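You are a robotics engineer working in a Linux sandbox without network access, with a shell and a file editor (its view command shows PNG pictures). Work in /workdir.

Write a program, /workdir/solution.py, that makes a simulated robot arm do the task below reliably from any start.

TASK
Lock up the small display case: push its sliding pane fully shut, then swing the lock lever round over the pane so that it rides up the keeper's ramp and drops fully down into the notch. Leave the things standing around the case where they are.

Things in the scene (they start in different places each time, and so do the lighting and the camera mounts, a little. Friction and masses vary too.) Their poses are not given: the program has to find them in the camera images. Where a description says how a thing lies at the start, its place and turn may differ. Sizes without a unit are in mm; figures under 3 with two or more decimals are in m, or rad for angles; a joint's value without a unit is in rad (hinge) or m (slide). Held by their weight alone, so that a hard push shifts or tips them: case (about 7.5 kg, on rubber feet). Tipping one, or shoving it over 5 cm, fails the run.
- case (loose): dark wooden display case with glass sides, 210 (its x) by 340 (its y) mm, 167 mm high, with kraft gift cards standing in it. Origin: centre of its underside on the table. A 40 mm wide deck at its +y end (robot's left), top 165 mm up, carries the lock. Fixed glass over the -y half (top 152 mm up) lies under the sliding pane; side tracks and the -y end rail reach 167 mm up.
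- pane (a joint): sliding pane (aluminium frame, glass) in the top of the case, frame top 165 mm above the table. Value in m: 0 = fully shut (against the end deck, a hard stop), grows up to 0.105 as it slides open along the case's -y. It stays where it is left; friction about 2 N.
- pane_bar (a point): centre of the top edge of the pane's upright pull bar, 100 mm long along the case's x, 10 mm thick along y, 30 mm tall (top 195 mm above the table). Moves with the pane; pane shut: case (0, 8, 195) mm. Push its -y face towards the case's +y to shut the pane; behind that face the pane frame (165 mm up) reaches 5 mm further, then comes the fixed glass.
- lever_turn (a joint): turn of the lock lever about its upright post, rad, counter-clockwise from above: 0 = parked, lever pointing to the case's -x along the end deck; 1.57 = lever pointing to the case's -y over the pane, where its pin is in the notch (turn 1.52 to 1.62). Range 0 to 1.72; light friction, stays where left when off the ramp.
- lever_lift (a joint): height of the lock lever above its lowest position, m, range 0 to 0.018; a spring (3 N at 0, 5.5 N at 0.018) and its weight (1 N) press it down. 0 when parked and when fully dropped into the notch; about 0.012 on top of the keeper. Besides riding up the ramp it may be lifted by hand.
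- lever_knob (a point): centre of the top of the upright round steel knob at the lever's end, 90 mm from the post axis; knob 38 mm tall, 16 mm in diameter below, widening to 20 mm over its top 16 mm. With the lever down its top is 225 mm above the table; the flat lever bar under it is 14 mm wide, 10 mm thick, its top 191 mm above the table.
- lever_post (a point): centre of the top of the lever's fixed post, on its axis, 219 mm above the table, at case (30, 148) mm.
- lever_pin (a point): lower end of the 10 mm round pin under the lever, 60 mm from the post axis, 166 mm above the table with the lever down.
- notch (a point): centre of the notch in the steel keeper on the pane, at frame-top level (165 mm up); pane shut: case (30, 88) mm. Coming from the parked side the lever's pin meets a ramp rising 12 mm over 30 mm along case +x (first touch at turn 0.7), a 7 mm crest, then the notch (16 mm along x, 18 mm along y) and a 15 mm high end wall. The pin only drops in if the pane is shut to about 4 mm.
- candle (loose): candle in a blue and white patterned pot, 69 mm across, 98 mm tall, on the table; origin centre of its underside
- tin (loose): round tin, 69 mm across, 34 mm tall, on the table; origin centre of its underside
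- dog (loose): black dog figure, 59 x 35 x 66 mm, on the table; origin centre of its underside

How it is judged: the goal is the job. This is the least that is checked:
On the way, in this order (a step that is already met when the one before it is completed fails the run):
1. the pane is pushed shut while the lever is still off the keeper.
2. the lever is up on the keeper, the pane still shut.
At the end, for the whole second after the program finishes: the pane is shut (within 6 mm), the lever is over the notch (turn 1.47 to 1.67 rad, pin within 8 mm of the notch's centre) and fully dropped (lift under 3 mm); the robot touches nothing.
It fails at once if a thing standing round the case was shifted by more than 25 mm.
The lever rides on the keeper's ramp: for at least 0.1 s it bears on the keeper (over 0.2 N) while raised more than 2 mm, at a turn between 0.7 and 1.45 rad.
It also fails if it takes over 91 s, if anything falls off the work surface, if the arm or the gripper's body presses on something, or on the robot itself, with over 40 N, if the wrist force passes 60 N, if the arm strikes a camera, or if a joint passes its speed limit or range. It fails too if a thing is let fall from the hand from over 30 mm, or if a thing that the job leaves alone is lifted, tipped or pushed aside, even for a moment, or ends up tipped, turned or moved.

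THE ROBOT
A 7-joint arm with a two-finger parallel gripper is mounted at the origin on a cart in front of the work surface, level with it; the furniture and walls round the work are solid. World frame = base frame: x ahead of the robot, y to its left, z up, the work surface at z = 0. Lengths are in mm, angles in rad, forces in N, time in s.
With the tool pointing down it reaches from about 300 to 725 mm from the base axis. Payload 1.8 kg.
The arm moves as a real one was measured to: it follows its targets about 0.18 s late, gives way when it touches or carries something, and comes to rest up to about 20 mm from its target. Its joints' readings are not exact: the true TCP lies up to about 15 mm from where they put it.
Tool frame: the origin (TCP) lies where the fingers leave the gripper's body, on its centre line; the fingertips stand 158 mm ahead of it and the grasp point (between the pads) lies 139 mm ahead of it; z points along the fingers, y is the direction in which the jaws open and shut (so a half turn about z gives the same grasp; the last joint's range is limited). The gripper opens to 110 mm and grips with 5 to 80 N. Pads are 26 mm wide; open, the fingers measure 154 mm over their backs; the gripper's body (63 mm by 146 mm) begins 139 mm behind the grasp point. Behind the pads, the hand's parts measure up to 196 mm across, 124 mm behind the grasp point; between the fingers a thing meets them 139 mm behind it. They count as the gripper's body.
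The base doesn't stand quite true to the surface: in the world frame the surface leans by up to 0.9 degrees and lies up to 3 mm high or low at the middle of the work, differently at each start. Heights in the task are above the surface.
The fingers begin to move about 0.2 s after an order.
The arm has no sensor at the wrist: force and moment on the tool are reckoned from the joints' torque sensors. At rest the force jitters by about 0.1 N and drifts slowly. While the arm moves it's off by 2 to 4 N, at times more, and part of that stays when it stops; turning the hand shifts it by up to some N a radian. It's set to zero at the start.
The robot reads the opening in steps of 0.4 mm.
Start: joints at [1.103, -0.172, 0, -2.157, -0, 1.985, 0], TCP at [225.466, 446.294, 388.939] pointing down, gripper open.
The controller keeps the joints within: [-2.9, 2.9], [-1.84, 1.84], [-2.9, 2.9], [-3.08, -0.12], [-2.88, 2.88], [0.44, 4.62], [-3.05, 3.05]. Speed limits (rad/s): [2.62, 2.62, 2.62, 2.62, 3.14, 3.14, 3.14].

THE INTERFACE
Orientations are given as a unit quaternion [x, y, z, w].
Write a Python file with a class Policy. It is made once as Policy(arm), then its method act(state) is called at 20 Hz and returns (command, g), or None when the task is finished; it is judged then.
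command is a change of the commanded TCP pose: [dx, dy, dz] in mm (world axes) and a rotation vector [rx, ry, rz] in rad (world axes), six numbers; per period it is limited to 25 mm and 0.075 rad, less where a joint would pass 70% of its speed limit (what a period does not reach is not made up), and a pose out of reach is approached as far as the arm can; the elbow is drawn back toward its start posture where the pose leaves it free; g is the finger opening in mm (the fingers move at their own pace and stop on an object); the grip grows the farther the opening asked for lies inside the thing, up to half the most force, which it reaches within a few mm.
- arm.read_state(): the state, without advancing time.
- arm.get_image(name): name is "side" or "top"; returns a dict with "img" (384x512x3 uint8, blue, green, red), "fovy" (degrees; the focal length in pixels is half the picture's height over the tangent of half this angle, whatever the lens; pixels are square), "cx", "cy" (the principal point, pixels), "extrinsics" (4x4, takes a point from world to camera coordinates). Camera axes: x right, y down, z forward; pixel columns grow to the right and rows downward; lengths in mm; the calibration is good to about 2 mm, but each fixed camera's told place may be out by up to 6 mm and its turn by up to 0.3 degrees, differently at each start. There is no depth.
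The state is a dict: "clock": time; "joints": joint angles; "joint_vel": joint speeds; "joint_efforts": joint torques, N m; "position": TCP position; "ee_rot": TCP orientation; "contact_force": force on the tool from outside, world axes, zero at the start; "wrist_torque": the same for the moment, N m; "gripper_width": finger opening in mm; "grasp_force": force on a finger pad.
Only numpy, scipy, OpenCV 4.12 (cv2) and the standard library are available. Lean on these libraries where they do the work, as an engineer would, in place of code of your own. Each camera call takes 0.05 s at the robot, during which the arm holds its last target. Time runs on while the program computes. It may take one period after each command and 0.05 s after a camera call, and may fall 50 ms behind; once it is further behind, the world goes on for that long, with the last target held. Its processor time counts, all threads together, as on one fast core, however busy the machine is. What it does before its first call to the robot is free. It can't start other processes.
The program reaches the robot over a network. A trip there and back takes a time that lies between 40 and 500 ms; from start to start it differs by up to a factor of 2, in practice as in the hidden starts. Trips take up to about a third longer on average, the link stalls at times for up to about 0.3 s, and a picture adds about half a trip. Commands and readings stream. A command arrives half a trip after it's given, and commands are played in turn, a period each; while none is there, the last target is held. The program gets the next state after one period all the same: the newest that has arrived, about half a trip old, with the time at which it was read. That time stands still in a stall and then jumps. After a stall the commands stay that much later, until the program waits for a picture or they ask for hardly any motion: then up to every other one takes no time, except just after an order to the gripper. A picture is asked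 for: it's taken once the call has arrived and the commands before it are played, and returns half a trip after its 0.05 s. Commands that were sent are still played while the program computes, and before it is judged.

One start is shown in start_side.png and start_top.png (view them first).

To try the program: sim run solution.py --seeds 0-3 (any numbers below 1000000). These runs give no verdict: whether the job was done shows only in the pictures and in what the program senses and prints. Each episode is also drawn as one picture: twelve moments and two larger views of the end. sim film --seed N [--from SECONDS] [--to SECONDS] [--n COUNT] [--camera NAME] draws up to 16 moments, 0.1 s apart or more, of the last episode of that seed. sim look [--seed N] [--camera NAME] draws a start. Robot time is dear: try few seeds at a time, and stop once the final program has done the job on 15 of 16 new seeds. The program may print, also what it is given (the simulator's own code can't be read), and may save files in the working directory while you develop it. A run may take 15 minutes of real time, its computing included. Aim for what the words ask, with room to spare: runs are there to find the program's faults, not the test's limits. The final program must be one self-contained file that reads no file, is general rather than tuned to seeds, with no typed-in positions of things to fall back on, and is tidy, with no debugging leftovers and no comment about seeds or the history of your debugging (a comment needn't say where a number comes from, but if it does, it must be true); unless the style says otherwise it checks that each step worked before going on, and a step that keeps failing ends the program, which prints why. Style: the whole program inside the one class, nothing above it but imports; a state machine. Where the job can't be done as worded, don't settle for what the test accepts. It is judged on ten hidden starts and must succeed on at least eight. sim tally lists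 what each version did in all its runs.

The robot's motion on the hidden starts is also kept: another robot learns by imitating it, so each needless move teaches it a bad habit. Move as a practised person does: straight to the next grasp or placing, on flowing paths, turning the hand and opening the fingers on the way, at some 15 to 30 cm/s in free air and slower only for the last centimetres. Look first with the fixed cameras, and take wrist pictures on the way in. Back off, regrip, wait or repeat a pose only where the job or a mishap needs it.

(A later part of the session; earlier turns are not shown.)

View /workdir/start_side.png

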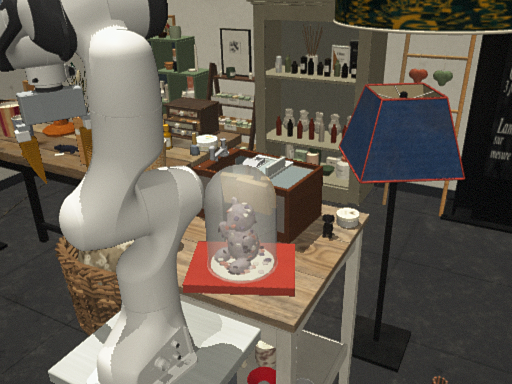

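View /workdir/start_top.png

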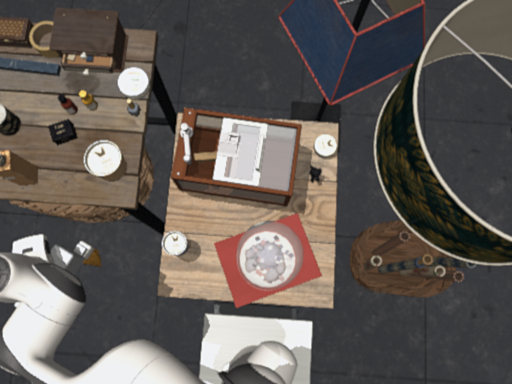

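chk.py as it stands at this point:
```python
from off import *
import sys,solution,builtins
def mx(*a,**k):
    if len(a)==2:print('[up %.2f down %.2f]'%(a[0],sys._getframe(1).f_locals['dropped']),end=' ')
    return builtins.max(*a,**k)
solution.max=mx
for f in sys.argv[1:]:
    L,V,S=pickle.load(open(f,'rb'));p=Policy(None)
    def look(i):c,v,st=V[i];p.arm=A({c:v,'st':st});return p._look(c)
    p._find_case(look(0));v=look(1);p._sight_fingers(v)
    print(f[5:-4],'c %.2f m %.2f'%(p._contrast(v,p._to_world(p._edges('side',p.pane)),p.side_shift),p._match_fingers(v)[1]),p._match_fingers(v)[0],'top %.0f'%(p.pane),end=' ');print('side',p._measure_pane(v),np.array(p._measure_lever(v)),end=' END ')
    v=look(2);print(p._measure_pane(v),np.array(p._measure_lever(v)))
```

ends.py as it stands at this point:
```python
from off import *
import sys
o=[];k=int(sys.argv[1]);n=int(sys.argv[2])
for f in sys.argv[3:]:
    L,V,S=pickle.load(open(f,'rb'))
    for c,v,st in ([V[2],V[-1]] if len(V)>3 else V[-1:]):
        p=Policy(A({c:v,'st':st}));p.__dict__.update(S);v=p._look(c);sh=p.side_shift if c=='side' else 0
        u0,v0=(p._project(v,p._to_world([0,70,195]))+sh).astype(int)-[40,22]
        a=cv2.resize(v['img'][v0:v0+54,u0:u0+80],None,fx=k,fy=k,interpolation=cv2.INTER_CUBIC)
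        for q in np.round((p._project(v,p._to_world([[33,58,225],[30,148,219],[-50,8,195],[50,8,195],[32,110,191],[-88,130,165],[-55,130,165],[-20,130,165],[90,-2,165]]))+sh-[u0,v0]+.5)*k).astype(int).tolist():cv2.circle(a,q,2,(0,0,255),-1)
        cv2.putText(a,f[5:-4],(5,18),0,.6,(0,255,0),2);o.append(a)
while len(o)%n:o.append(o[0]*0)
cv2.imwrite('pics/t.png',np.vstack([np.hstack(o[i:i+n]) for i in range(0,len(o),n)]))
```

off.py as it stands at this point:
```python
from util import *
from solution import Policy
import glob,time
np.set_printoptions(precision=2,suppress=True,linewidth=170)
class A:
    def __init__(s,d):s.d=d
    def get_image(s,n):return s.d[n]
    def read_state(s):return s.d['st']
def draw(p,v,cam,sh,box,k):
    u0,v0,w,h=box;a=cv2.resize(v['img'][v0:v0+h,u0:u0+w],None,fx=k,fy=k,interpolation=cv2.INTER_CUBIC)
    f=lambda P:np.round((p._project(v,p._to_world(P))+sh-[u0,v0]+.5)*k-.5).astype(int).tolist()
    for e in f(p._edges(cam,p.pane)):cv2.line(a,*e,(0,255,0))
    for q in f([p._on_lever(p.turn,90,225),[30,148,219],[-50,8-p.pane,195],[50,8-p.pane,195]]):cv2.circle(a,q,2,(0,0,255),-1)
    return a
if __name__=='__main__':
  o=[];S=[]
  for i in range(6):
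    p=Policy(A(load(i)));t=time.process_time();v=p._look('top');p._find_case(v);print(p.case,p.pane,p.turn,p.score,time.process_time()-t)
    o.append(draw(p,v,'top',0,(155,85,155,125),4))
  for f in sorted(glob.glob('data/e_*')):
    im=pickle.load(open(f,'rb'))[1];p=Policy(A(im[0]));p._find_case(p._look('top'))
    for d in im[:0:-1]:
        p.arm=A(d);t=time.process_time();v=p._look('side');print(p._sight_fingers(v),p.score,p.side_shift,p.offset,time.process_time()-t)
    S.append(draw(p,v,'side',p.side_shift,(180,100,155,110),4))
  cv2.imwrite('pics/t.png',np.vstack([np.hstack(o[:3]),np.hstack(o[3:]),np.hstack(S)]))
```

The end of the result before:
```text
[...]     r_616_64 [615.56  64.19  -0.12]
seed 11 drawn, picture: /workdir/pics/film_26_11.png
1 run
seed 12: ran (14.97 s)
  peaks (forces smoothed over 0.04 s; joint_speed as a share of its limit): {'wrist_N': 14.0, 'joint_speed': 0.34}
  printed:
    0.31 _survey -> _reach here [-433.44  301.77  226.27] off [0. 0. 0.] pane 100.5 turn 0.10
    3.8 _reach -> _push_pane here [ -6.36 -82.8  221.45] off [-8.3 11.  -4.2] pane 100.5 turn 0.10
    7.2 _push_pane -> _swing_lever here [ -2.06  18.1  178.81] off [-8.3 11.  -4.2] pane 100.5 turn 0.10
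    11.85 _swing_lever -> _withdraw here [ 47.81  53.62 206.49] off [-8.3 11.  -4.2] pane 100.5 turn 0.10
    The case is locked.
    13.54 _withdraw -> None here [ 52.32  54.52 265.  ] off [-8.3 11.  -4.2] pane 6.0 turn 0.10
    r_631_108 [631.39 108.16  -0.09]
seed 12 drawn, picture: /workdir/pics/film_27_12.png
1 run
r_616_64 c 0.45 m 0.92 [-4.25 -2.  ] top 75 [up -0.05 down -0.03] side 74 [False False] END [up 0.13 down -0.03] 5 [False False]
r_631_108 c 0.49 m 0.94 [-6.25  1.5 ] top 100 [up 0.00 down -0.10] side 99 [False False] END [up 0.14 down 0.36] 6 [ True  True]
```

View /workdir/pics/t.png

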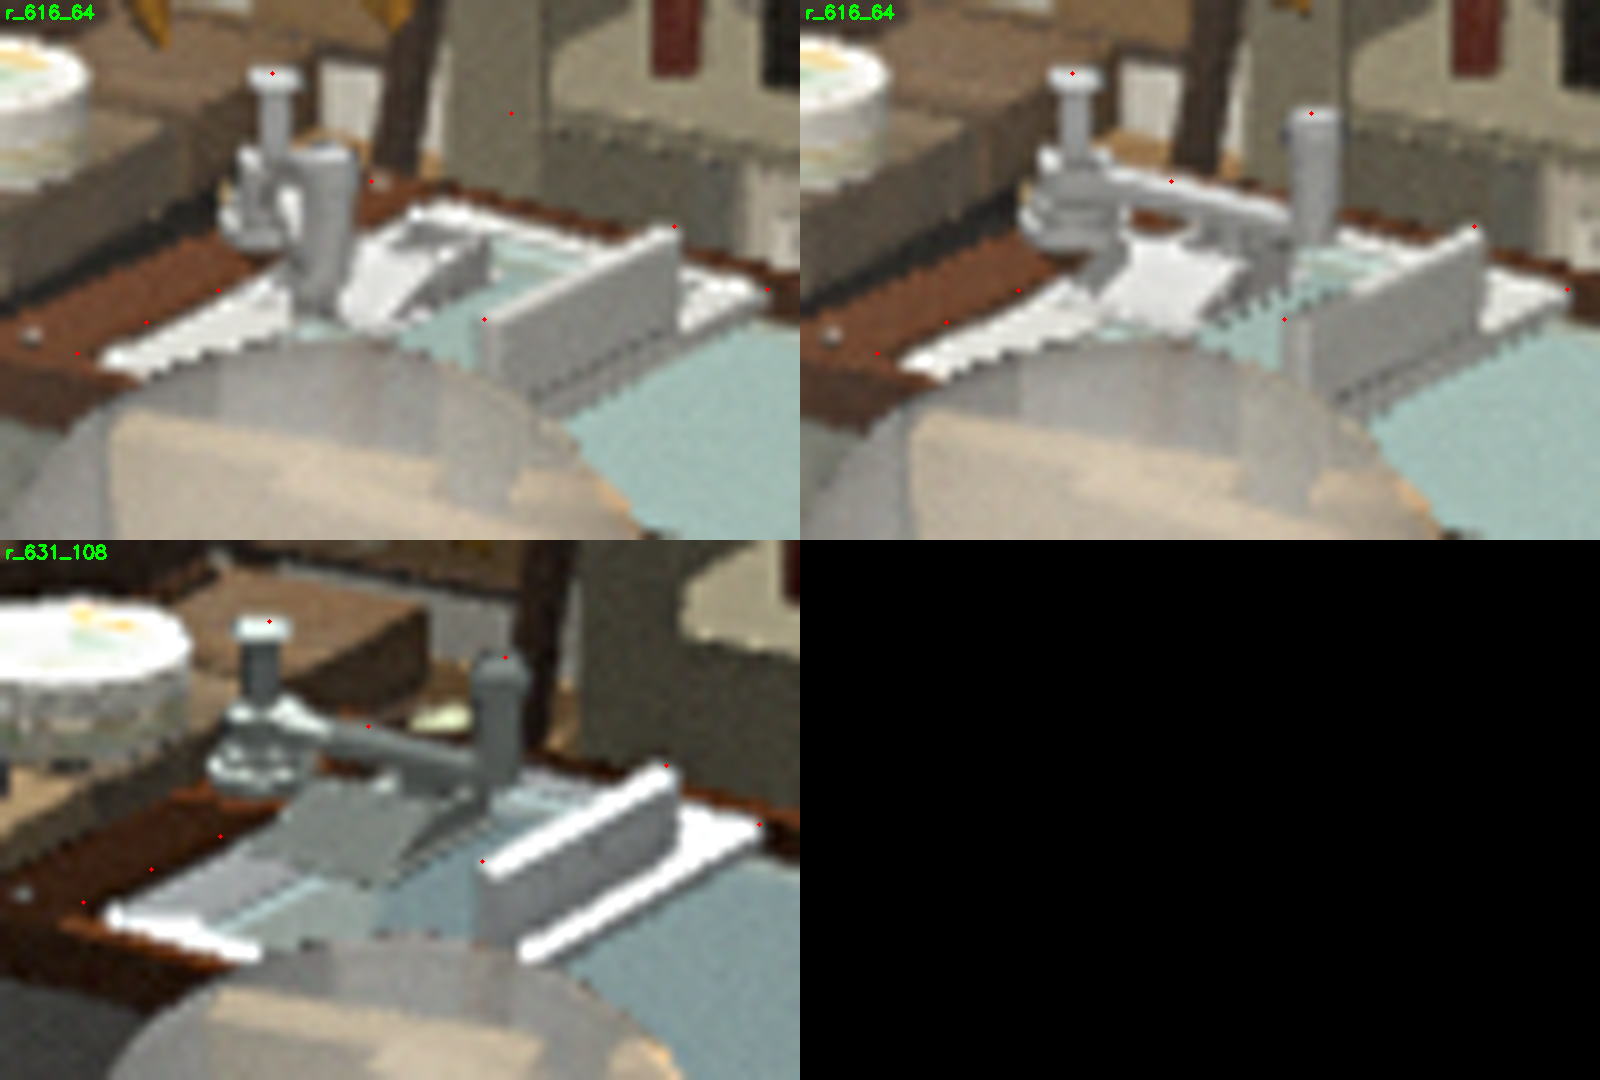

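```bash
cd /workdir; mv data/r_* data/old; sed -i 's/(x,10,181,0)/(x,4,181,0)/; s/(x,23,181,0)/(x,18.5,181,0)/; s/about 8 mm/about 13 mm/' fb.py; sim run fb.py --seeds 12; python3 chk.py data/r_*; python3 ends.py 10 2 data/r_*; cat solution.py
```

View /workdir/pics/t.png

```text
seed 12: ran (25.55 s)
  peaks (forces smoothed over 0.04 s; joint_speed as a share of its limit): {'wrist_N': 13.94, 'joint_speed': 0.36}
  printed:
    0.31 _survey -> _reach here [-433.44  301.77  226.27] off [0. 0. 0.] pane 100.5 turn 0.10
    3.8 _reach -> _push_pane here [ -6.36 -82.8  221.45] off [-8.3 11.  -4.2] pane 100.5 turn 0.10
    7.2 _push_pane -> _swing_lever here [ -2.15  13.55 178.83] off [-8.3 11.  -4.2] pane 100.5 turn 0.10
    11.9 _swing_lever -> _withdraw here [ 49.27  53.45 209.54] off [-8.3 11.  -4.2] pane 100.5 turn 0.10
    Trying again: the pane is not shut.
    13.54 _withdraw -> _reach here [ 53.97  54.55 264.75] off [-8.3 11.  -4.2] pane 16.0 turn 0.10
    16.03 _reach -> _push_pane here [-27.47  -9.53 229.76] off [-7.65 11.82 -2.07] pane 16.0 turn 0.10
    18.23 _push_pane -> _swing_lever here [-37.63  27.07 179.94] off [-8.97 10.98 -1.53] pane 16.0 turn 0.10
    22.53 _swing_lever -> _withdraw here [ 67.4   55.88 209.61] off [-8.97 10.98 -1.53] pane 16.0 turn 0.10
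    The case is locked.
    24.12 _withdraw -> None here [ 71.03  57.08 265.4 ] off [-8.97 10.98 -1.53] pane 2.0 turn 0.10
    r_631_108 [631.39 108.16  -0.09]
seed 12 drawn, picture: /workdir/pics/film_28_12.png
1 run
r_631_108 c 0.49 m 0.94 [-6.25  1.5 ] top 100 [up 0.00 down -0.10] side 99 [False False] END [up 0.30 down 0.03] 16 [ True False]
from collections import deque

import cv2
import numpy as np
from scipy import ndimage, optimize
from scipy.spatial.transform import Rotation


class Policy:
    """Shuts the display case's pane, then swings the lock lever up the ramp into the notch.

    Nothing is gripped: the half-open fingers straddle first the pull bar, then the knob, and
    push with the flat of one pad, so the lever stays free to rise and to drop.

    A pose is (x, y, z, yaw) of the point midway between the fingertips, hand pointing down,
    in the case's frame unless said otherwise. Lengths are in mm.
    """

    # Robot
    PERIOD = 0.05
    FINGER_LENGTH = 158.0
    JAW_GAP = 48.0
    WIDE_GAP = 88.0         # puts the leading finger outside the circle the knob moves on
    RELEASE_OPENING = 22.0
    TRAVEL_SPEED = 270.0
    HOP_SPEED = 180.0
    WORK_SPEED = 85.0
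    FEEL_SPEED = 45.0
    STALL_SPEED = 10.0
    TURN_RATE = 1.2
    OVERTRAVEL = 42.0       # how far the target may pass a stop; the arm yields about 3 mm per N
    STOP_FORCE = 4.0
    GUARD_FORCE = 30.0
    GUARD_FORCE_UP = 14.0
    MAX_FAILURES = 3

    # Case, in its own frame
    DECK_Y = 130.0
    BAR_FACE_Y = 3.0
    POST = np.array([30.0, 148.0])
    LEVER_LENGTH = 90.0
    KNOB_RADIUS = 10.0
    RAMP_TURN = 0.7
    NOTCH_TURN = 1.52
    WALL_TURN = 1.62
    RAMP_HEIGHT = 12.0

    # Fingertip heights
    PUSH_Z = 181.0
    SWING_Z = 196.0
    OVER_BAR_Z = 209.0
    SIGHT_Z = 230.0
    CLEAR_Z = 252.0

    def __init__(self, arm):
        self.arm = arm
        self.step = self._survey
        self.failures = {}
        self.gap = 110.0
        self.case = None                # x, y, yaw in the world
        self.pane = None                # how far the pane is open
        self.turn = None                # turn of the lever as first seen
        self.push_x = 0.0               # where along the pull bar to push
        self.swing_gap = self.JAW_GAP
        self.side_shift = None          # side camera's error at the case, pixels
        self.sight_line = None          # direction in which the side camera cannot measure
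        self.offset = np.zeros(3)       # true fingertips less the arm's reading of them
        self.path = deque()             # targets to come, in the frame of the arm's readings
        self.target = None
        self.commanded = None
        self.pushes = deque(maxlen=20)  # recent (time, travel, force) near a stop

    def act(self, state):
        self._sense(state)
        if self.target is None:
            self.target = np.append(self.tips, np.arctan2(self.hand[1, 0], self.hand[0, 0]))
            self.commanded = self.target.copy()
        self.step = self.step()
        if self.step is None:
            return None
        return self._follow_path(), self.gap

    # ---- States: each returns the state for the next period, or None to finish ----

    def _survey(self):
        if not self._find_case(self._look("top")):
            return self._retry("the case was not found in the top picture", lambda: self._survey)
        return self._start_reach()

    def _start_reach(self):
        self.gap = self.JAW_GAP
        above_bar = np.array([*self._bar_spot(), self.SIGHT_Z, 0])
        midway = (self._pose_of(self.target) + above_bar) / 2
        midway[2] = self.CLEAR_Z + 5
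        self._plan([(midway, self.TRAVEL_SPEED), (above_bar, self.TRAVEL_SPEED)],
                   blend=0.6, settle=0.25)
        return self._reach

    def _reach(self):
        if self.path:
            return self._reach
        if not self._sight_fingers(self._look("side")):
            return self._retry("the fingers were not found above the case", lambda: self._reach)
        return self._start_push()

    def _start_push(self):
        x, y = self._bar_spot()
        shut_y = self.BAR_FACE_Y + self.JAW_GAP / 2
        self._plan([((x, y, self.OVER_BAR_Z, 0), self.WORK_SPEED),
                    ((x, y, self.PUSH_Z, 0), self.WORK_SPEED),
                    ((x, shut_y - 5, self.PUSH_Z, 0), self.WORK_SPEED),
                    ((x, shut_y + self.OVERTRAVEL, self.PUSH_Z, 0), self.FEEL_SPEED)], settle=1.0)
        return self._push_pane

    def _push_pane(self):
        short_by = self.BAR_FACE_Y + self.width / 2 - self._here()[1]
        if self._feels_stop((0, 1, 0), abs(short_by) < 14):
            self._correct_by_touch(short_by)
            return self._start_swing()
        if self._overloaded() or not self.path:
            print("The pane's stop was not felt.")
            return self._start_withdraw()
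        return self._push_pane

    def _start_swing(self):
        self.gap = self.swing_gap
        x, y, z = self._here()
        landing = self._pushing_pose(self.turn, clearance=11)
        arc = np.arange(self.turn, self.NOTCH_TURN, 0.05)
        at_wall = self._pushing_pose(self.WALL_TURN)
        self._plan([((x, y - 3, z + 4, 0), self.HOP_SPEED),
                    ((x, y - 3, self.OVER_BAR_Z + 6, 0), self.HOP_SPEED),
                    ((*(landing[:2] + (x, y)) / 2, self.CLEAR_Z, self.turn / 2), self.HOP_SPEED),
                    ((*landing[:2], self.CLEAR_Z, self.turn), self.HOP_SPEED),
                    (landing, self.WORK_SPEED),
                    *((self._pushing_pose(turn), self.WORK_SPEED) for turn in arc),
                    (at_wall, self.FEEL_SPEED),
                    (at_wall + (self.OVERTRAVEL, 0, 0, 0), self.FEEL_SPEED)], settle=1.0)
        return self._swing_lever

    def _swing_lever(self):
        wall_x = self._pushing_pose(self.WALL_TURN)[0]
        near_wall = self._pose_of(self.target)[0] > wall_x and self._here()[0] > wall_x - 14
        if self._feels_stop((1, 0, 0), near_wall):
            return self._start_withdraw()
        if self._overloaded() or not self.path:
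            print("The notch's end wall was not felt.")
            return self._start_withdraw()
        return self._swing_lever

    def _start_withdraw(self):
        x, y, z = self._here()
        yaw = self._pose_of(self.target)[3]
        self._plan([((x, y, z, yaw), self.HOP_SPEED),
                    ((x, y, z + 6, yaw), self.FEEL_SPEED),
                    ((x, y, self.CLEAR_Z + 15, yaw), self.HOP_SPEED)], settle=0.2)
        return self._withdraw

    def _withdraw(self):
        if np.linalg.norm(self.target[:2] - self.tips[:2]) < 10:    # the push has been taken off
            self.gap = self.swing_gap + self.RELEASE_OPENING
        return self._withdraw if self.path else self._inspect()

    def _inspect(self):
        """The pin only drops if the pane is quite shut, so the pane need only look about shut."""
        view = self._look("side")
        self.pane = self._measure_pane(view)
        over_keeper, in_notch = self._measure_lever(view)
        if self.pane > 14:
            fault = "the pane is not shut"
        elif not in_notch:
            fault = "the lever is not down in the notch"
        else:
            print("The case is locked.")
            return None
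        # Push at the end of the bar away from the knob, then gather the knob wherever it was left.
        self.push_x = -32.0 if over_keeper else 32.0
        self.swing_gap = self.WIDE_GAP
        return self._retry(fault, self._start_reach)

    def _retry(self, reason, start_over):
        self.failures[reason] = self.failures.get(reason, 0) + 1
        if self.failures[reason] >= self.MAX_FAILURES:
            print(f"Giving up: {reason}.")
            return None
        print(f"Trying again: {reason}.")
        return start_over()

    # ---- Geometry ----

    @staticmethod
    def _turned(vectors, yaw):
        c, s = np.cos(yaw), np.sin(yaw)
        return np.asarray(vectors, float) @ np.array([[c, s, 0], [-s, c, 0], [0, 0, 1]])

    def _to_world(self, points, case=None):
        x, y, yaw = self.case if case is None else case
        return self._turned(points, yaw) + (x, y, 0)

    def _pose_of(self, reading):
        x, y, yaw = self.case
        return np.append(self._turned(reading[:3] + self.offset - (x, y, 0), -yaw), reading[3] - yaw)

    def _reading_of(self, pose):
        return np.append(self._to_world(pose[:3]) - self.offset, pose[3] + self.case[2])

    def _here(self):
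        return self._pose_of(np.append(self.tips, 0))[:3]

    def _bar_spot(self):
        return self.push_x, self.BAR_FACE_Y + 5 - self.pane

    def _on_lever(self, turn, radius, z):
        return np.append(self.POST - radius * np.array([np.cos(turn), np.sin(turn)]), z)

    def _pushing_pose(self, turn, clearance=0.0):
        """Pose that puts the rear pad against the knob, or a clearance behind it.

        The hand rises a little more than the ramp, or the pad's friction would hold the lever
        down. It stops turning short of the notch, as turning upsets the force reading.
        """
        yaw = min(turn, 1.4)
        z = self.SWING_Z + np.interp(turn, (self.RAMP_TURN, 1.4, self.WALL_TURN), (0, 15, 17))
        if self.swing_gap == self.WIDE_GAP:     # the leading finger then passes over the pull bar
            z = max(z, self.OVER_BAR_Z)
        lead = self.swing_gap / 2 - self.KNOB_RADIUS - clearance
        knob = self._on_lever(turn, self.LEVER_LENGTH, z)
        return np.append(knob + self._turned((0, -lead, 0), yaw), yaw)

    # ---- Motion ----

    def _plan(self, legs, blend=0.35, settle=0.0):
        """Lays a path through (pose, speed) legs, corners and speed changes blended."""
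        poses = np.array([self.target] + [self._reading_of(pose) for pose, _ in legs])
        moves = np.diff(poses, axis=0)
        durations = np.maximum(np.linalg.norm(moves[:, :3], axis=1) / [v for _, v in legs],
                               np.abs(moves[:, 3]) / self.TURN_RATE)
        times = np.append(0, np.cumsum(durations))
        ticks = np.arange(-blend / 2, times[-1] + blend / 2 + settle, self.PERIOD) + self.PERIOD
        samples = np.stack([np.interp(ticks, times, column) for column in poses.T], axis=1)
        window = np.hanning(2 * int(blend / self.PERIOD / 2 + 0.25) + 3)
        self.path = deque(ndimage.convolve1d(samples, window / window.sum(), axis=0, mode="nearest"))

    def _follow_path(self):
        if self.path:
            self.target = self.path.popleft()
        move = self.target - self.commanded
        move /= max(1.0, np.linalg.norm(move[:3]) / 20, abs(move[3]) / 0.07)
        self.commanded = self.commanded + move
        return np.array([*move[:3], 0, 0, move[3]])

    # ---- Touch ----

    def _sense(self, state):
        self.hand = Rotation.from_quat(state["ee_rot"]).as_matrix()
        self.tips = np.asarray(state["position"]) + self.FINGER_LENGTH * self.hand[:, 2]
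        self.force = np.asarray(state["contact_force"], float)
        self.width = state["gripper_width"]
        self.clock = state["clock"]

    def _overloaded(self):
        return np.linalg.norm(self.force) > self.GUARD_FORCE or self.force[2] > self.GUARD_FORCE_UP

    def _feels_stop(self, direction, expected):
        """True once the push has grown while the fingers have all but stopped."""
        direction = self._turned(direction, self.case[2])
        if not expected:
            self.pushes.clear()
        elif not self.pushes or self.clock > self.pushes[-1][0]:
            self.pushes.append((self.clock, self.tips @ direction, -self.force @ direction))
        if len(self.pushes) < 5:
            return False
        clock, travel, push = np.array(self.pushes).T
        speed = (travel[-1] - travel[-4]) / (clock[-1] - clock[-4])
        return speed < self.STALL_SPEED and push[-2:].min() - push.min() > self.STOP_FORCE

    def _correct_by_touch(self, short_by):
        """Spreads the error felt at the pane's stop over the offset, mostly along the sight line."""
        direction = self._turned((0, 1, 0), self.case[2])
        doubt = 7.0 ** 2 * np.outer(self.sight_line, self.sight_line) + 1.5 ** 2 * np.eye(3)
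        gain = doubt @ direction / (direction @ doubt @ direction + 1.0)
        self.offset = self.offset + gain * short_by

    # ---- Vision ----

    def _look(self, camera):
        view = dict(self.arm.get_image(camera))
        self._sense(self.arm.read_state())
        blue, green, red = cv2.split(view["img"].astype(np.float32))
        view["pale"] = blue + 2 * (green - red)     # low on the case's wood, high on glass and metal
        view["steel"] = 3 * (blue - red)            # higher on the lever than on what is behind it
        view["wood"] = np.clip((red - 1.3 * green) / 20, 0, 1) * (green > 1.1 * blue)
        view["focal"] = len(blue) / 2 / np.tan(np.radians(view["fovy"]) / 2)
        view["extrinsics"] = np.asarray(view["extrinsics"])
        return view

    @staticmethod
    def _project(view, points):
        seen = points @ view["extrinsics"][:3, :3].T + view["extrinsics"][:3, 3]
        return view["focal"] * seen[..., :2] / seen[..., 2:] + (view["cx"], view["cy"])

    @staticmethod
    def _sample(image, pixels):
        return ndimage.map_coordinates(image, [pixels[..., 1], pixels[..., 0]], order=1)

    def _edges(self, camera, pane):
        """Edges of the wood that a camera sees, each running with the wood on its right."""
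        front = self.DECK_Y - pane
        rail_z = 152 if camera == "top" else 167
        edges = [((-93, front - 5, 167), (-93, -150, 167)),     # near track, inside
                 ((-85, -158, rail_z), (55, -158, rail_z)),     # end rail, inside
                 ((93, front - 125, 165), (93, front - 5, 165)),  # far track, inside
                 ((105, 120, 167), (105, -160, 167)),           # far track, outside
                 ((88, front, 165), (-88, front, 165))]         # front of the pane
        if camera == "top":
            edges += [((95, -170, 167), (-95, -170, 167)),      # end rail, outside
                      ((-95, 170, 165), (95, 170, 165))]        # deck, outside
        return np.array(edges, float)

    def _contrast(self, view, edges, shifts=np.zeros(2), channel="pale"):
        """How much higher a channel is left of world edges (up to 1), for each shift in pixels."""
        ends = self._project(view, edges)
        spans = ends[:, 1] - ends[:, 0]
        left = spans[:, ::-1] * (1, -1) / np.linalg.norm(spans, axis=1, keepdims=True)
        pixels = np.linspace(ends[:, 0], ends[:, 1], 24) + shifts[..., None, None, :]
        rise = (self._sample(view[channel], pixels + 0.8 * left)
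                - self._sample(view[channel], pixels - 0.8 * left))
        return np.tanh(rise / 200).mean(axis=(-2, -1))

    @staticmethod
    def _climb(score, start, steps):
        simplex = np.vstack([start, start + np.diag(steps)])
        best = optimize.minimize(lambda v: -score(v), start, method="Nelder-Mead",
                                 options=dict(initial_simplex=simplex, xatol=0.05, maxfev=150))
        return best.x, -best.fun

    def _match_rim(self, view):
        """Rough (x, y, yaw) of the case: its wooden rim matched over the reach of the arm."""
        cell, half = 5, 42
        x, y = np.mgrid[150:1000:cell, -500:600:cell]
        wood = self._sample(view["wood"], self._project(view, np.dstack([x, y, 0 * x + 166])))
        grid = np.mgrid[-half:half + 1, -half:half + 1, :1][..., 0].transpose(1, 2, 0) * cell
        matches = []
        for yaw in np.arange(-0.75, 0.76, 0.05):
            u, v, _ = self._turned(grid, -yaw).transpose(2, 0, 1)
            inside = (abs(u) < 105) & (abs(v) < 170)
            opening = (abs(u) < 93) & (v > -158) & (v < self.DECK_Y)
            glass_border = opening & (v < 20) & ((abs(u) > 80) | (v < -145))
            surround = ~inside & (u > -105) & (u < 117) & (abs(v) < 182)
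            template = np.float32((inside & ~opening) - 0.5 * (glass_border | surround))
            _, score, _, (j, i) = cv2.minMaxLoc(cv2.matchTemplate(wood, template, cv2.TM_CCORR))
            matches.append((score, x[i + half, 0], y[0, j + half], yaw))
        return np.array(max(matches)[1:])

    def _find_case(self, view):
        def fit(v):
            return self._contrast(view, self._to_world(self._edges("top", v[3]), v[:3]))

        def lever_paleness(turn):
            line = [self._on_lever(turn + side / radius, radius, z) for side in (-4, 0, 4)
                    for radius, z in ((40, 191), (50, 191), (60, 191), (86, 225), (94, 225))]
            return self._sample(view["pale"], self._project(view, self._to_world(line))).mean()

        rough = self._match_rim(view)
        start = max((np.append(rough, pane) for pane in range(0, 112, 3)), key=fit)
        best, contrast = self._climb(fit, start, (3, 3, 0.02, 3))
        if contrast < 0.25:
            return False
        self.case, self.pane = best[:3], best[3]
        self.turn = max(np.arange(0, 0.7, 0.015), key=lever_paleness)
        return True

    def _match_fingers(self, view):
        """Pixels by which the orange fingers lie off their reading, and the match (up to 1)."""
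        zoom, reach = 4, 12
        wedge = np.array([(x, self.width / 2 + y, z) for x in (-12, 12)
                          for y, z in ((0, 0), (2.4, 0), (0, -60), (31, -60))])
        fingers = [self._project(view, self.tips + (wedge * (1, side, 1)) @ self.hand.T)
                   for side in (-1, 1)]
        size = np.array([44, 24])
        centre = self._project(view, self.tips) - (0, 3)
        template = np.zeros(size[::-1] * zoom, np.float32)
        for finger in fingers:
            corners = np.int32(np.round(((finger - centre + size / 2) * zoom - 0.5) * 16))
            cv2.fillConvexPoly(template, cv2.convexHull(corners), 1.0, shift=4)
        patch = cv2.getRectSubPix(view["img"], (size + 2 * reach).tolist(), centre.tolist())
        patch = cv2.cvtColor(cv2.resize(patch, None, fx=zoom, fy=zoom), cv2.COLOR_BGR2HSV)
        orange = np.float32(cv2.inRange(patch, (14, 165, 45), (24, 255, 255)) > 0)
        _, score, _, where = cv2.minMaxLoc(cv2.matchTemplate(orange, template, cv2.TM_CCOEFF_NORMED))
        return np.array(where) / zoom - reach, score

    def _sight_fingers(self, view):
        """Measures the fingers against the case in one picture, so the camera's error cancels."""
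        edges = self._to_world(self._edges("side", self.pane))
        shifts = np.mgrid[-11:12, -11:12].reshape(2, -1).T.astype(float)
        start = shifts[np.argmax(self._contrast(view, edges, shifts))]
        case_shift, contrast = self._climb(lambda s: self._contrast(view, edges, s), start, (0.5, 0.5))
        finger_shift, match = self._match_fingers(view)
        if contrast < 0.15 or match < 0.6:
            return False
        to_camera = view["extrinsics"][:3, :3]
        seen = to_camera @ self.tips + view["extrinsics"][:3, 3]
        self.side_shift = case_shift
        self.sight_line = seen / np.linalg.norm(seen) @ to_camera
        self.offset = np.append(finger_shift - case_shift, 0) * seen[2] / view["focal"] @ to_camera
        return True

    def _measure_pane(self, view):
        """How far the pane is open, from where its frame stands out against the wood."""
        def fit(pane):
            front, back = self.DECK_Y - pane, self.BAR_FACE_Y - 5 - pane
            corners = [(72, back, 165), (93, back, 165), (93, front, 165), (65, front, 165)]
            edges = [*zip(corners, corners[1:]), ((-20, front, 165), (-88, front, 165)),
                     ((45, front, 165), (-20, front, 165))]
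            return self._contrast(view, self._to_world(edges), self.side_shift)

        return max(range(106), key=fit)

    def _measure_lever(self, view):
        """Whether the side picture shows the lever over the keeper, and whether down in the notch."""
        ahead = self._turned(self.sight_line * (1, 1, 0), -self.case[2])
        ahead *= self.KNOB_RADIUS / np.linalg.norm(ahead)
        left = self._turned(ahead, np.pi / 2)
        # The surface leans a little: take the height afresh from the shut pane's corner by the lock.
        corner = self._to_world([((-20, self.DECK_Y, 165), (-88, self.DECK_Y, 165)),
                                 ((-93, 125, 167), (-93, 70, 167))])
        shifts = self.side_shift + np.linspace((0, -1.25), (0, 1.25), 11)
        shift = shifts[np.argmax(self._contrast(view, corner, shifts))]

        def fit(turn, lift):
            top, waist = (self._on_lever(turn, self.LEVER_LENGTH, z + lift) for z in (225, 205))
            far_side = self._turned((0, -7, 0), turn)
            bar = [self._on_lever(turn, radius, 191 + lift) + far_side for radius in (50, 20)]
            outline = [(top + left, waist + left), (waist - left, top - left),
                       (top + ahead - left / 2, top + ahead + left / 2)]
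            knob = self._contrast(view, self._to_world(outline), shift, "steel")
            return knob + self._contrast(view, self._to_world([bar]), shift, "steel") / 3

        raised = max(fit(turn, self.RAMP_HEIGHT) for turn in np.linspace(1.25, self.WALL_TURN, 9))
        dropped = max(fit(turn, 0) for turn in np.linspace(self.NOTCH_TURN, self.WALL_TURN, 3))
        in_notch = dropped > max(raised, 0.1)
        return in_notch or raised > 0.18, in_notch
```

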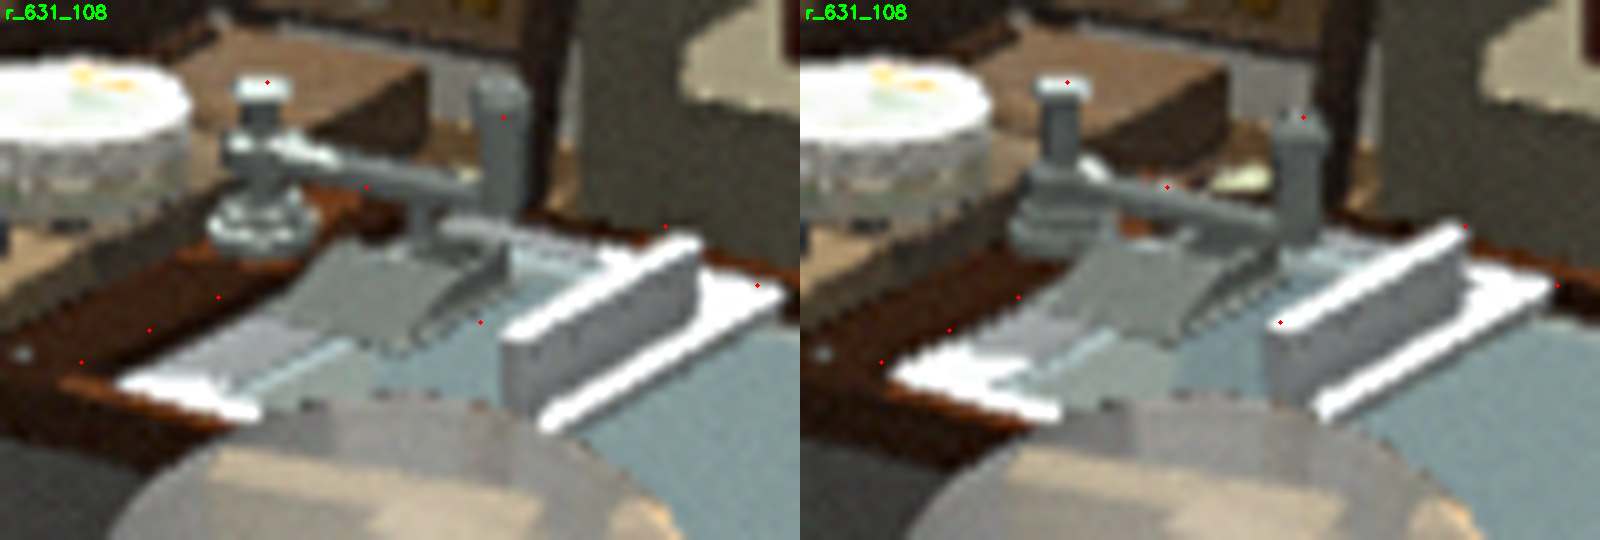

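```bash
cd /workdir; head -9 ed.py > ed5.py; cat >> ed5.py <<'E'
rep("near a stop\n","near a stop\n        self.hand = self.tips = self.force = self.width = self.clock = None     # latest readings\n")
rep("    # Robot\n","    # Robot (mm, rad, s, N)\n")
open('solution.py','w').write(s)
E
python3 ed5.py; sim run solution.py --seeds 100-107 | tee f1.txt | grep -v -e printed -e drawn
cat > crop.py <<'E'
import cv2,sys,re,numpy as np
o=[];t=[]
for s,f in re.findall(r'seed (\d+) drawn, picture: (\S+)',open(sys.argv[1]).read()):
    a=cv2.imread(f);b=cv2.resize(a[825:895,815:935],None,fx=4,fy=4,interpolation=cv2.INTER_CUBIC);cv2.putText(b,s,(5,20),0,.7,(0,255,0),2)
    z=lambda m:cv2.resize(m,(240,240),interpolation=cv2.INTER_CUBIC)
    o.append(np.vstack([b,np.hstack([z(a[70:190,100:220]),z(a[520:640,1000:1120])])]))
cv2.imwrite('pics/t.png',np.vstack([np.hstack(o[:4]),np.hstack(o[4:])]))
E
python3 crop.py f1.txt
```

View /workdir/pics/t.png

```text
seed 100: ran (13.9 s)
  peaks (forces smoothed over 0.04 s; joint_speed as a share of its limit): {'wrist_N': 11.06, 'joint_speed': 0.34}
    The case is locked.
seed 101: ran (14.77 s)
  peaks (forces smoothed over 0.04 s; joint_speed as a share of its limit): {'wrist_N': 13.19, 'joint_speed': 0.33}
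    The case is locked.
seed 102: ran (2.67 s)
  peaks (forces smoothed over 0.04 s; joint_speed as a share of its limit): {'wrist_N': 0.04, 'joint_speed': 0.0}
    Trying again: the case was not found in the top picture.
    Trying again: the case was not found in the top picture.
    Giving up: the case was not found in the top picture.
seed 103: ran (14.07 s)
  peaks (forces smoothed over 0.04 s; joint_speed as a share of its limit): {'wrist_N': 12.27, 'joint_speed': 0.33}
    The case is locked.
seed 104: ran (14.27 s)
  peaks (forces smoothed over 0.04 s; joint_speed as a share of its limit): {'wrist_N': 11.87, 'joint_speed': 0.33}
    The case is locked.
seed 105: ran (14.08 s)
  peaks (forces smoothed over 0.04 s; joint_speed as a share of its limit): {'wrist_N': 11.22, 'joint_speed': 0.34}
    The case is locked.
seed 106: ran (14.52 s)
  peaks (forces smoothed over 0.04 s; joint_speed as a share of its limit): {'wrist_N': 12.23, 'joint_speed': 0.34}
    The case is locked.
seed 107: ran (14.03 s)
  peaks (forces smoothed over 0.04 s; joint_speed as a share of its limit): {'wrist_N': 11.6, 'joint_speed': 0.34}
    The case is locked.
8 run
```

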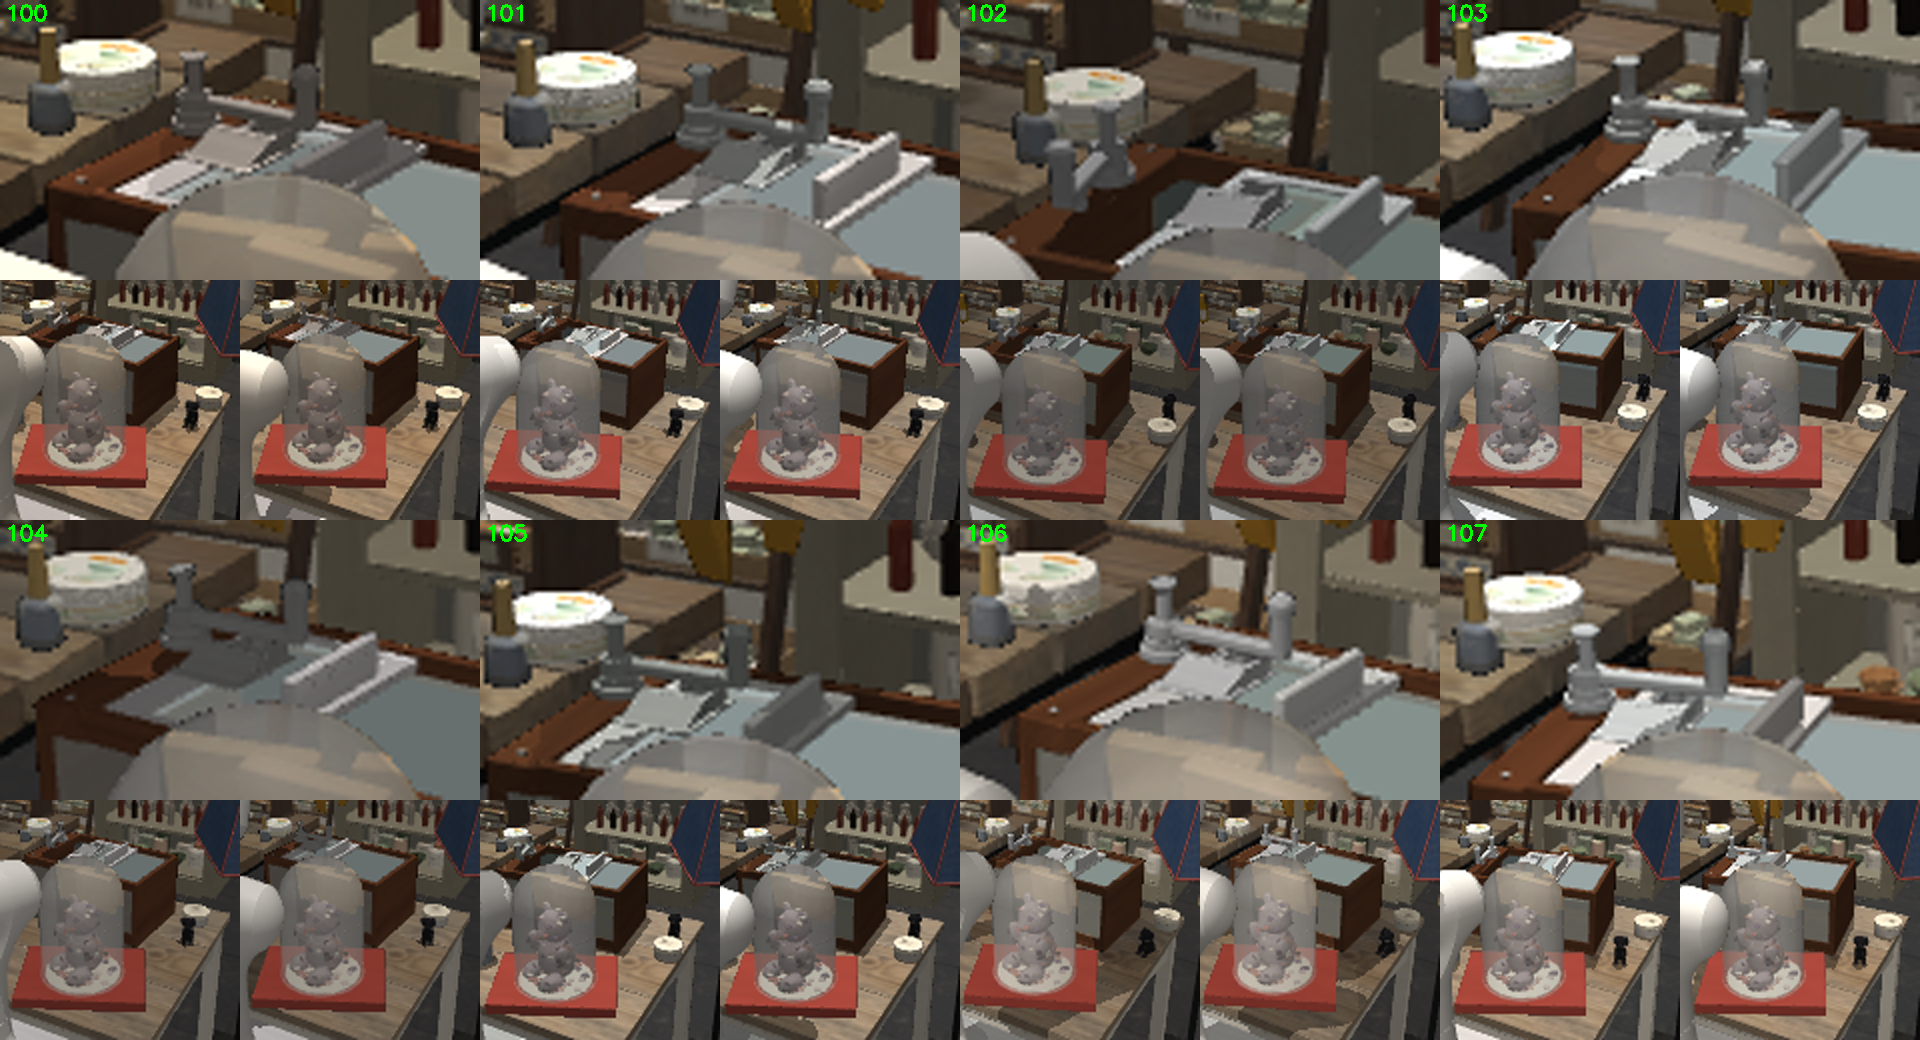

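```bash
cd /workdir; for s in 102 $(seq 200 239); do sim look --seed $s --camera top >/dev/null; done
cat > lk.py <<'E'
from off import *
d=load(2);o=[]
for s in [102]+list(range(200,240)):
    d['top']['img']=cv2.imread(f'pics/look_{s}.png');p=Policy(A(d));v=p._look('top');t=time.process_time();ok=p._find_case(v);t=time.process_time()-t
    print(s,ok,*((p.case,'%.0f %.2f c=%.2f t=%.2f'%(p.pane,p.turn,p._contrast(v,p._to_world(p._edges('top',p.pane))),t)) if ok else (p._match_rim(v),)))
    if s==102:cv2.imwrite('pics/s.png',cv2.resize(np.hstack([v['img'],cv2.cvtColor((v['wood']*255).astype('u1'),8)]),None,fx=1.8,fy=1.8))
    o.append(draw(p,v,'top',0,(155,90,155,120),2) if ok else cv2.resize(v['img'][90:210,155:310],None,fx=2,fy=2))
o.append(o[0]*0);cv2.imwrite('pics/t.png',np.vstack([np.hstack(o[i:i+6]) for i in range(0,42,6)]))
E
python3 lk.py
```

View /workdir/pics/s.png

```text
[ WARN:0@0.364] global loadsave.cpp:275 findDecoder imread_('pics/look_102.png'): can't open/read file: check file path/integrity
Traceback (most recent call last):
  File "/workdir/lk.py", line 4, in <module>
    d['top']['img']=cv2.imread(f'pics/look_{s}.png');p=Policy(A(d));v=p._look('top');t=time.process_time();ok=p._find_case(v);t=time.process_time()-t
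                                                                      ~~~~~~~^^^^^^^
  File "/workdir/solution.py", line 290, in _look
    blue, green, red = cv2.split(view["img"].astype(np.float32))
                                 ^^^^^^^^^^^^^^^^^^
AttributeError: 'NoneType' object has no attribute 'astype'
```

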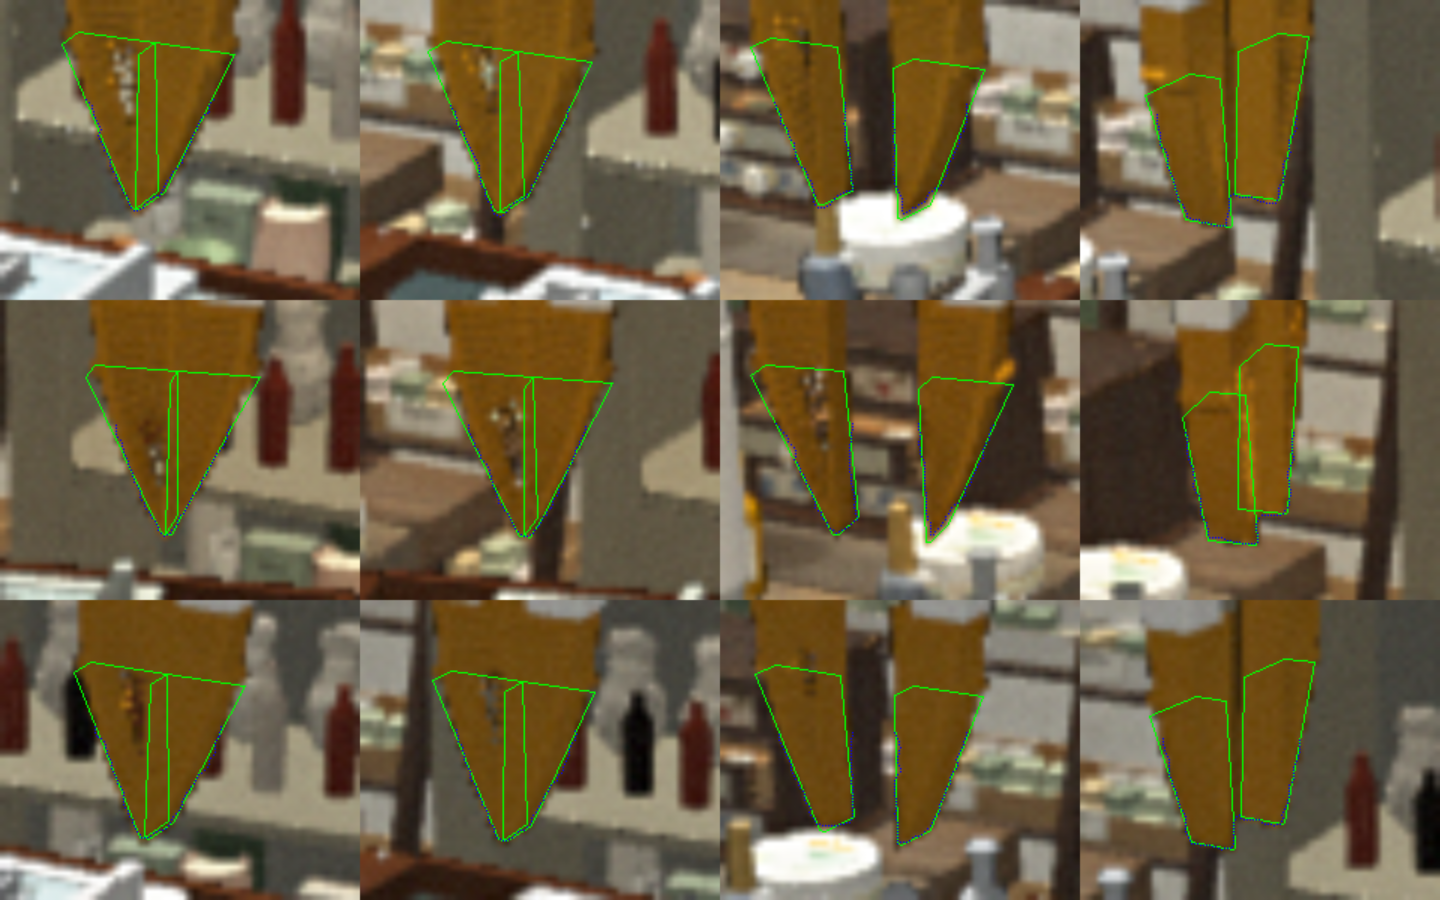

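```bash
cd /workdir; ls -tr pics | grep look | tr '\n' ' '; sim look --seed 102 --camera top
```

```text
look_1.png look_2.png look_3.png look_4.png look_5.png look_6.png look_7.png look_8.png look_9.png look_10.png look_11.png look_12.png look_13.png look_14.png look_15.png look_16.png look_17.png look_18.png look_19.png look_20.png look_21.png look_22.png look_23.png look_24.png look_25.png look_26.png look_27.png look_28.png look_29.png look_30.png look_31.png look_32.png look_33.png look_34.png look_35.png look_36.png look_37.png look_38.png look_39.png look_40.png look_41.png look_42.png look_43.png picture: /workdir/pics/look_44.png
```

```bash
cd /workdir; sed -i 's/for s in \[102\]+list(range(200,240)):/for n,s in enumerate([102]+list(range(200,240)),3):/; s/look_{s}/look_{n}/' lk.py; python3 lk.py
```

View /workdir/pics/s.png

```text
102 False [360.   -60.     0.45]
200 True [612.76  85.72  -0.13] 70 0.16 c=0.53 t=0.03
201 True [568.58 112.13   0.17] 59 0.16 c=0.49 t=0.03
202 True [616.4   96.88   0.04] 69 0.32 c=0.45 t=0.03
203 True [591.18 128.59   0.07] 43 0.24 c=0.46 t=0.03
204 True [607.63  99.08  -0.16] 53 0.16 c=0.50 t=0.03
205 True [593.86  90.25  -0.04] 55 0.16 c=0.39 t=0.03
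206 True [611.75  97.35   0.1 ] 79 0.20 c=0.44 t=0.03
207 True [600.    77.91   0.06] 89 0.07 c=0.50 t=0.03
208 True [614.29  72.14   0.03] 56 0.03 c=0.53 t=0.03
209 True [600.08  61.01  -0.22] 47 0.00 c=0.43 t=0.03
210 True [608.82 104.95   0.07] 67 0.34 c=0.55 t=0.03
211 True [572.18 110.99   0.09] 104 0.39 c=0.51 t=0.03
212 False [360.   -60.     0.45]
213 True [597.17  69.53   0.04] 60 0.27 c=0.43 t=0.03
214 True [616.83  39.99   0.05] 62 0.24 c=0.46 t=0.03
215 True [601.13  87.72   0.07] 39 0.22 c=0.45 t=0.03
216 True [619.2   52.83   0.02] 70 0.18 c=0.52 t=0.03
217 True [622.28  83.21   0.06] 86 0.01 c=0.52 t=0.03
218 True [603.04  57.43  -0.05] 89 0.09 c=0.53 t=0.03
219 True [576.89 112.77   0.21] 46 0.03 c=0.48 t=0.03
220 True [623.06  75.92   0.2 ] 57 0.22 c=0.46 t=0.03
221 True [582.82  75.87   0.1 ] 48 0.15 c=0.52 t=0.03
222 False [360.   -20.     0.45]
223 True [592.78  45.24  -0.08] 82 0.22 c=0.44 t=0.03
224 True [584.85  87.73  -0.13] 98 0.15 c=0.44 t=0.03
225 True [594.08  94.49  -0.02] 96 0.33 c=0.54 t=0.03
226 True [627.68  49.38   0.01] 99 0.10 c=0.46 t=0.03
227 True [578.11 134.99   0.12] 72 0.18 c=0.45 t=0.03
228 True [593.89  73.27  -0.15] 84 0.24 c=0.47 t=0.03
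229 True [596.82 113.54  -0.03] 49 0.09 c=0.43 t=0.03
230 True [585.03  69.68   0.1 ] 51 0.04 c=0.44 t=0.03
231 True [591.94 125.01   0.07] 97 0.16 c=0.47 t=0.03
232 True [612.7   76.11  -0.1 ] 91 0.26 c=0.55 t=0.03
233 True [611.95  27.7   -0.11] 95 0.04 c=0.47 t=0.03
234 True [608.15  79.02  -0.13] 98 0.14 c=0.46 t=0.03
235 True [608.85  64.11  -0.12] 101 0.18 c=0.48 t=0.03
236 True [600.39  53.17   0.18] 82 0.22 c=0.54 t=0.03
237 True [605.29  83.4    0.12] 66 0.15 c=0.46 t=0.03
238 True [562.56 105.81   0.06] 85 0.21 c=0.47 t=0.03
239 True [632.83  61.8   -0.02] 89 0.26 c=0.54 t=0.03
```

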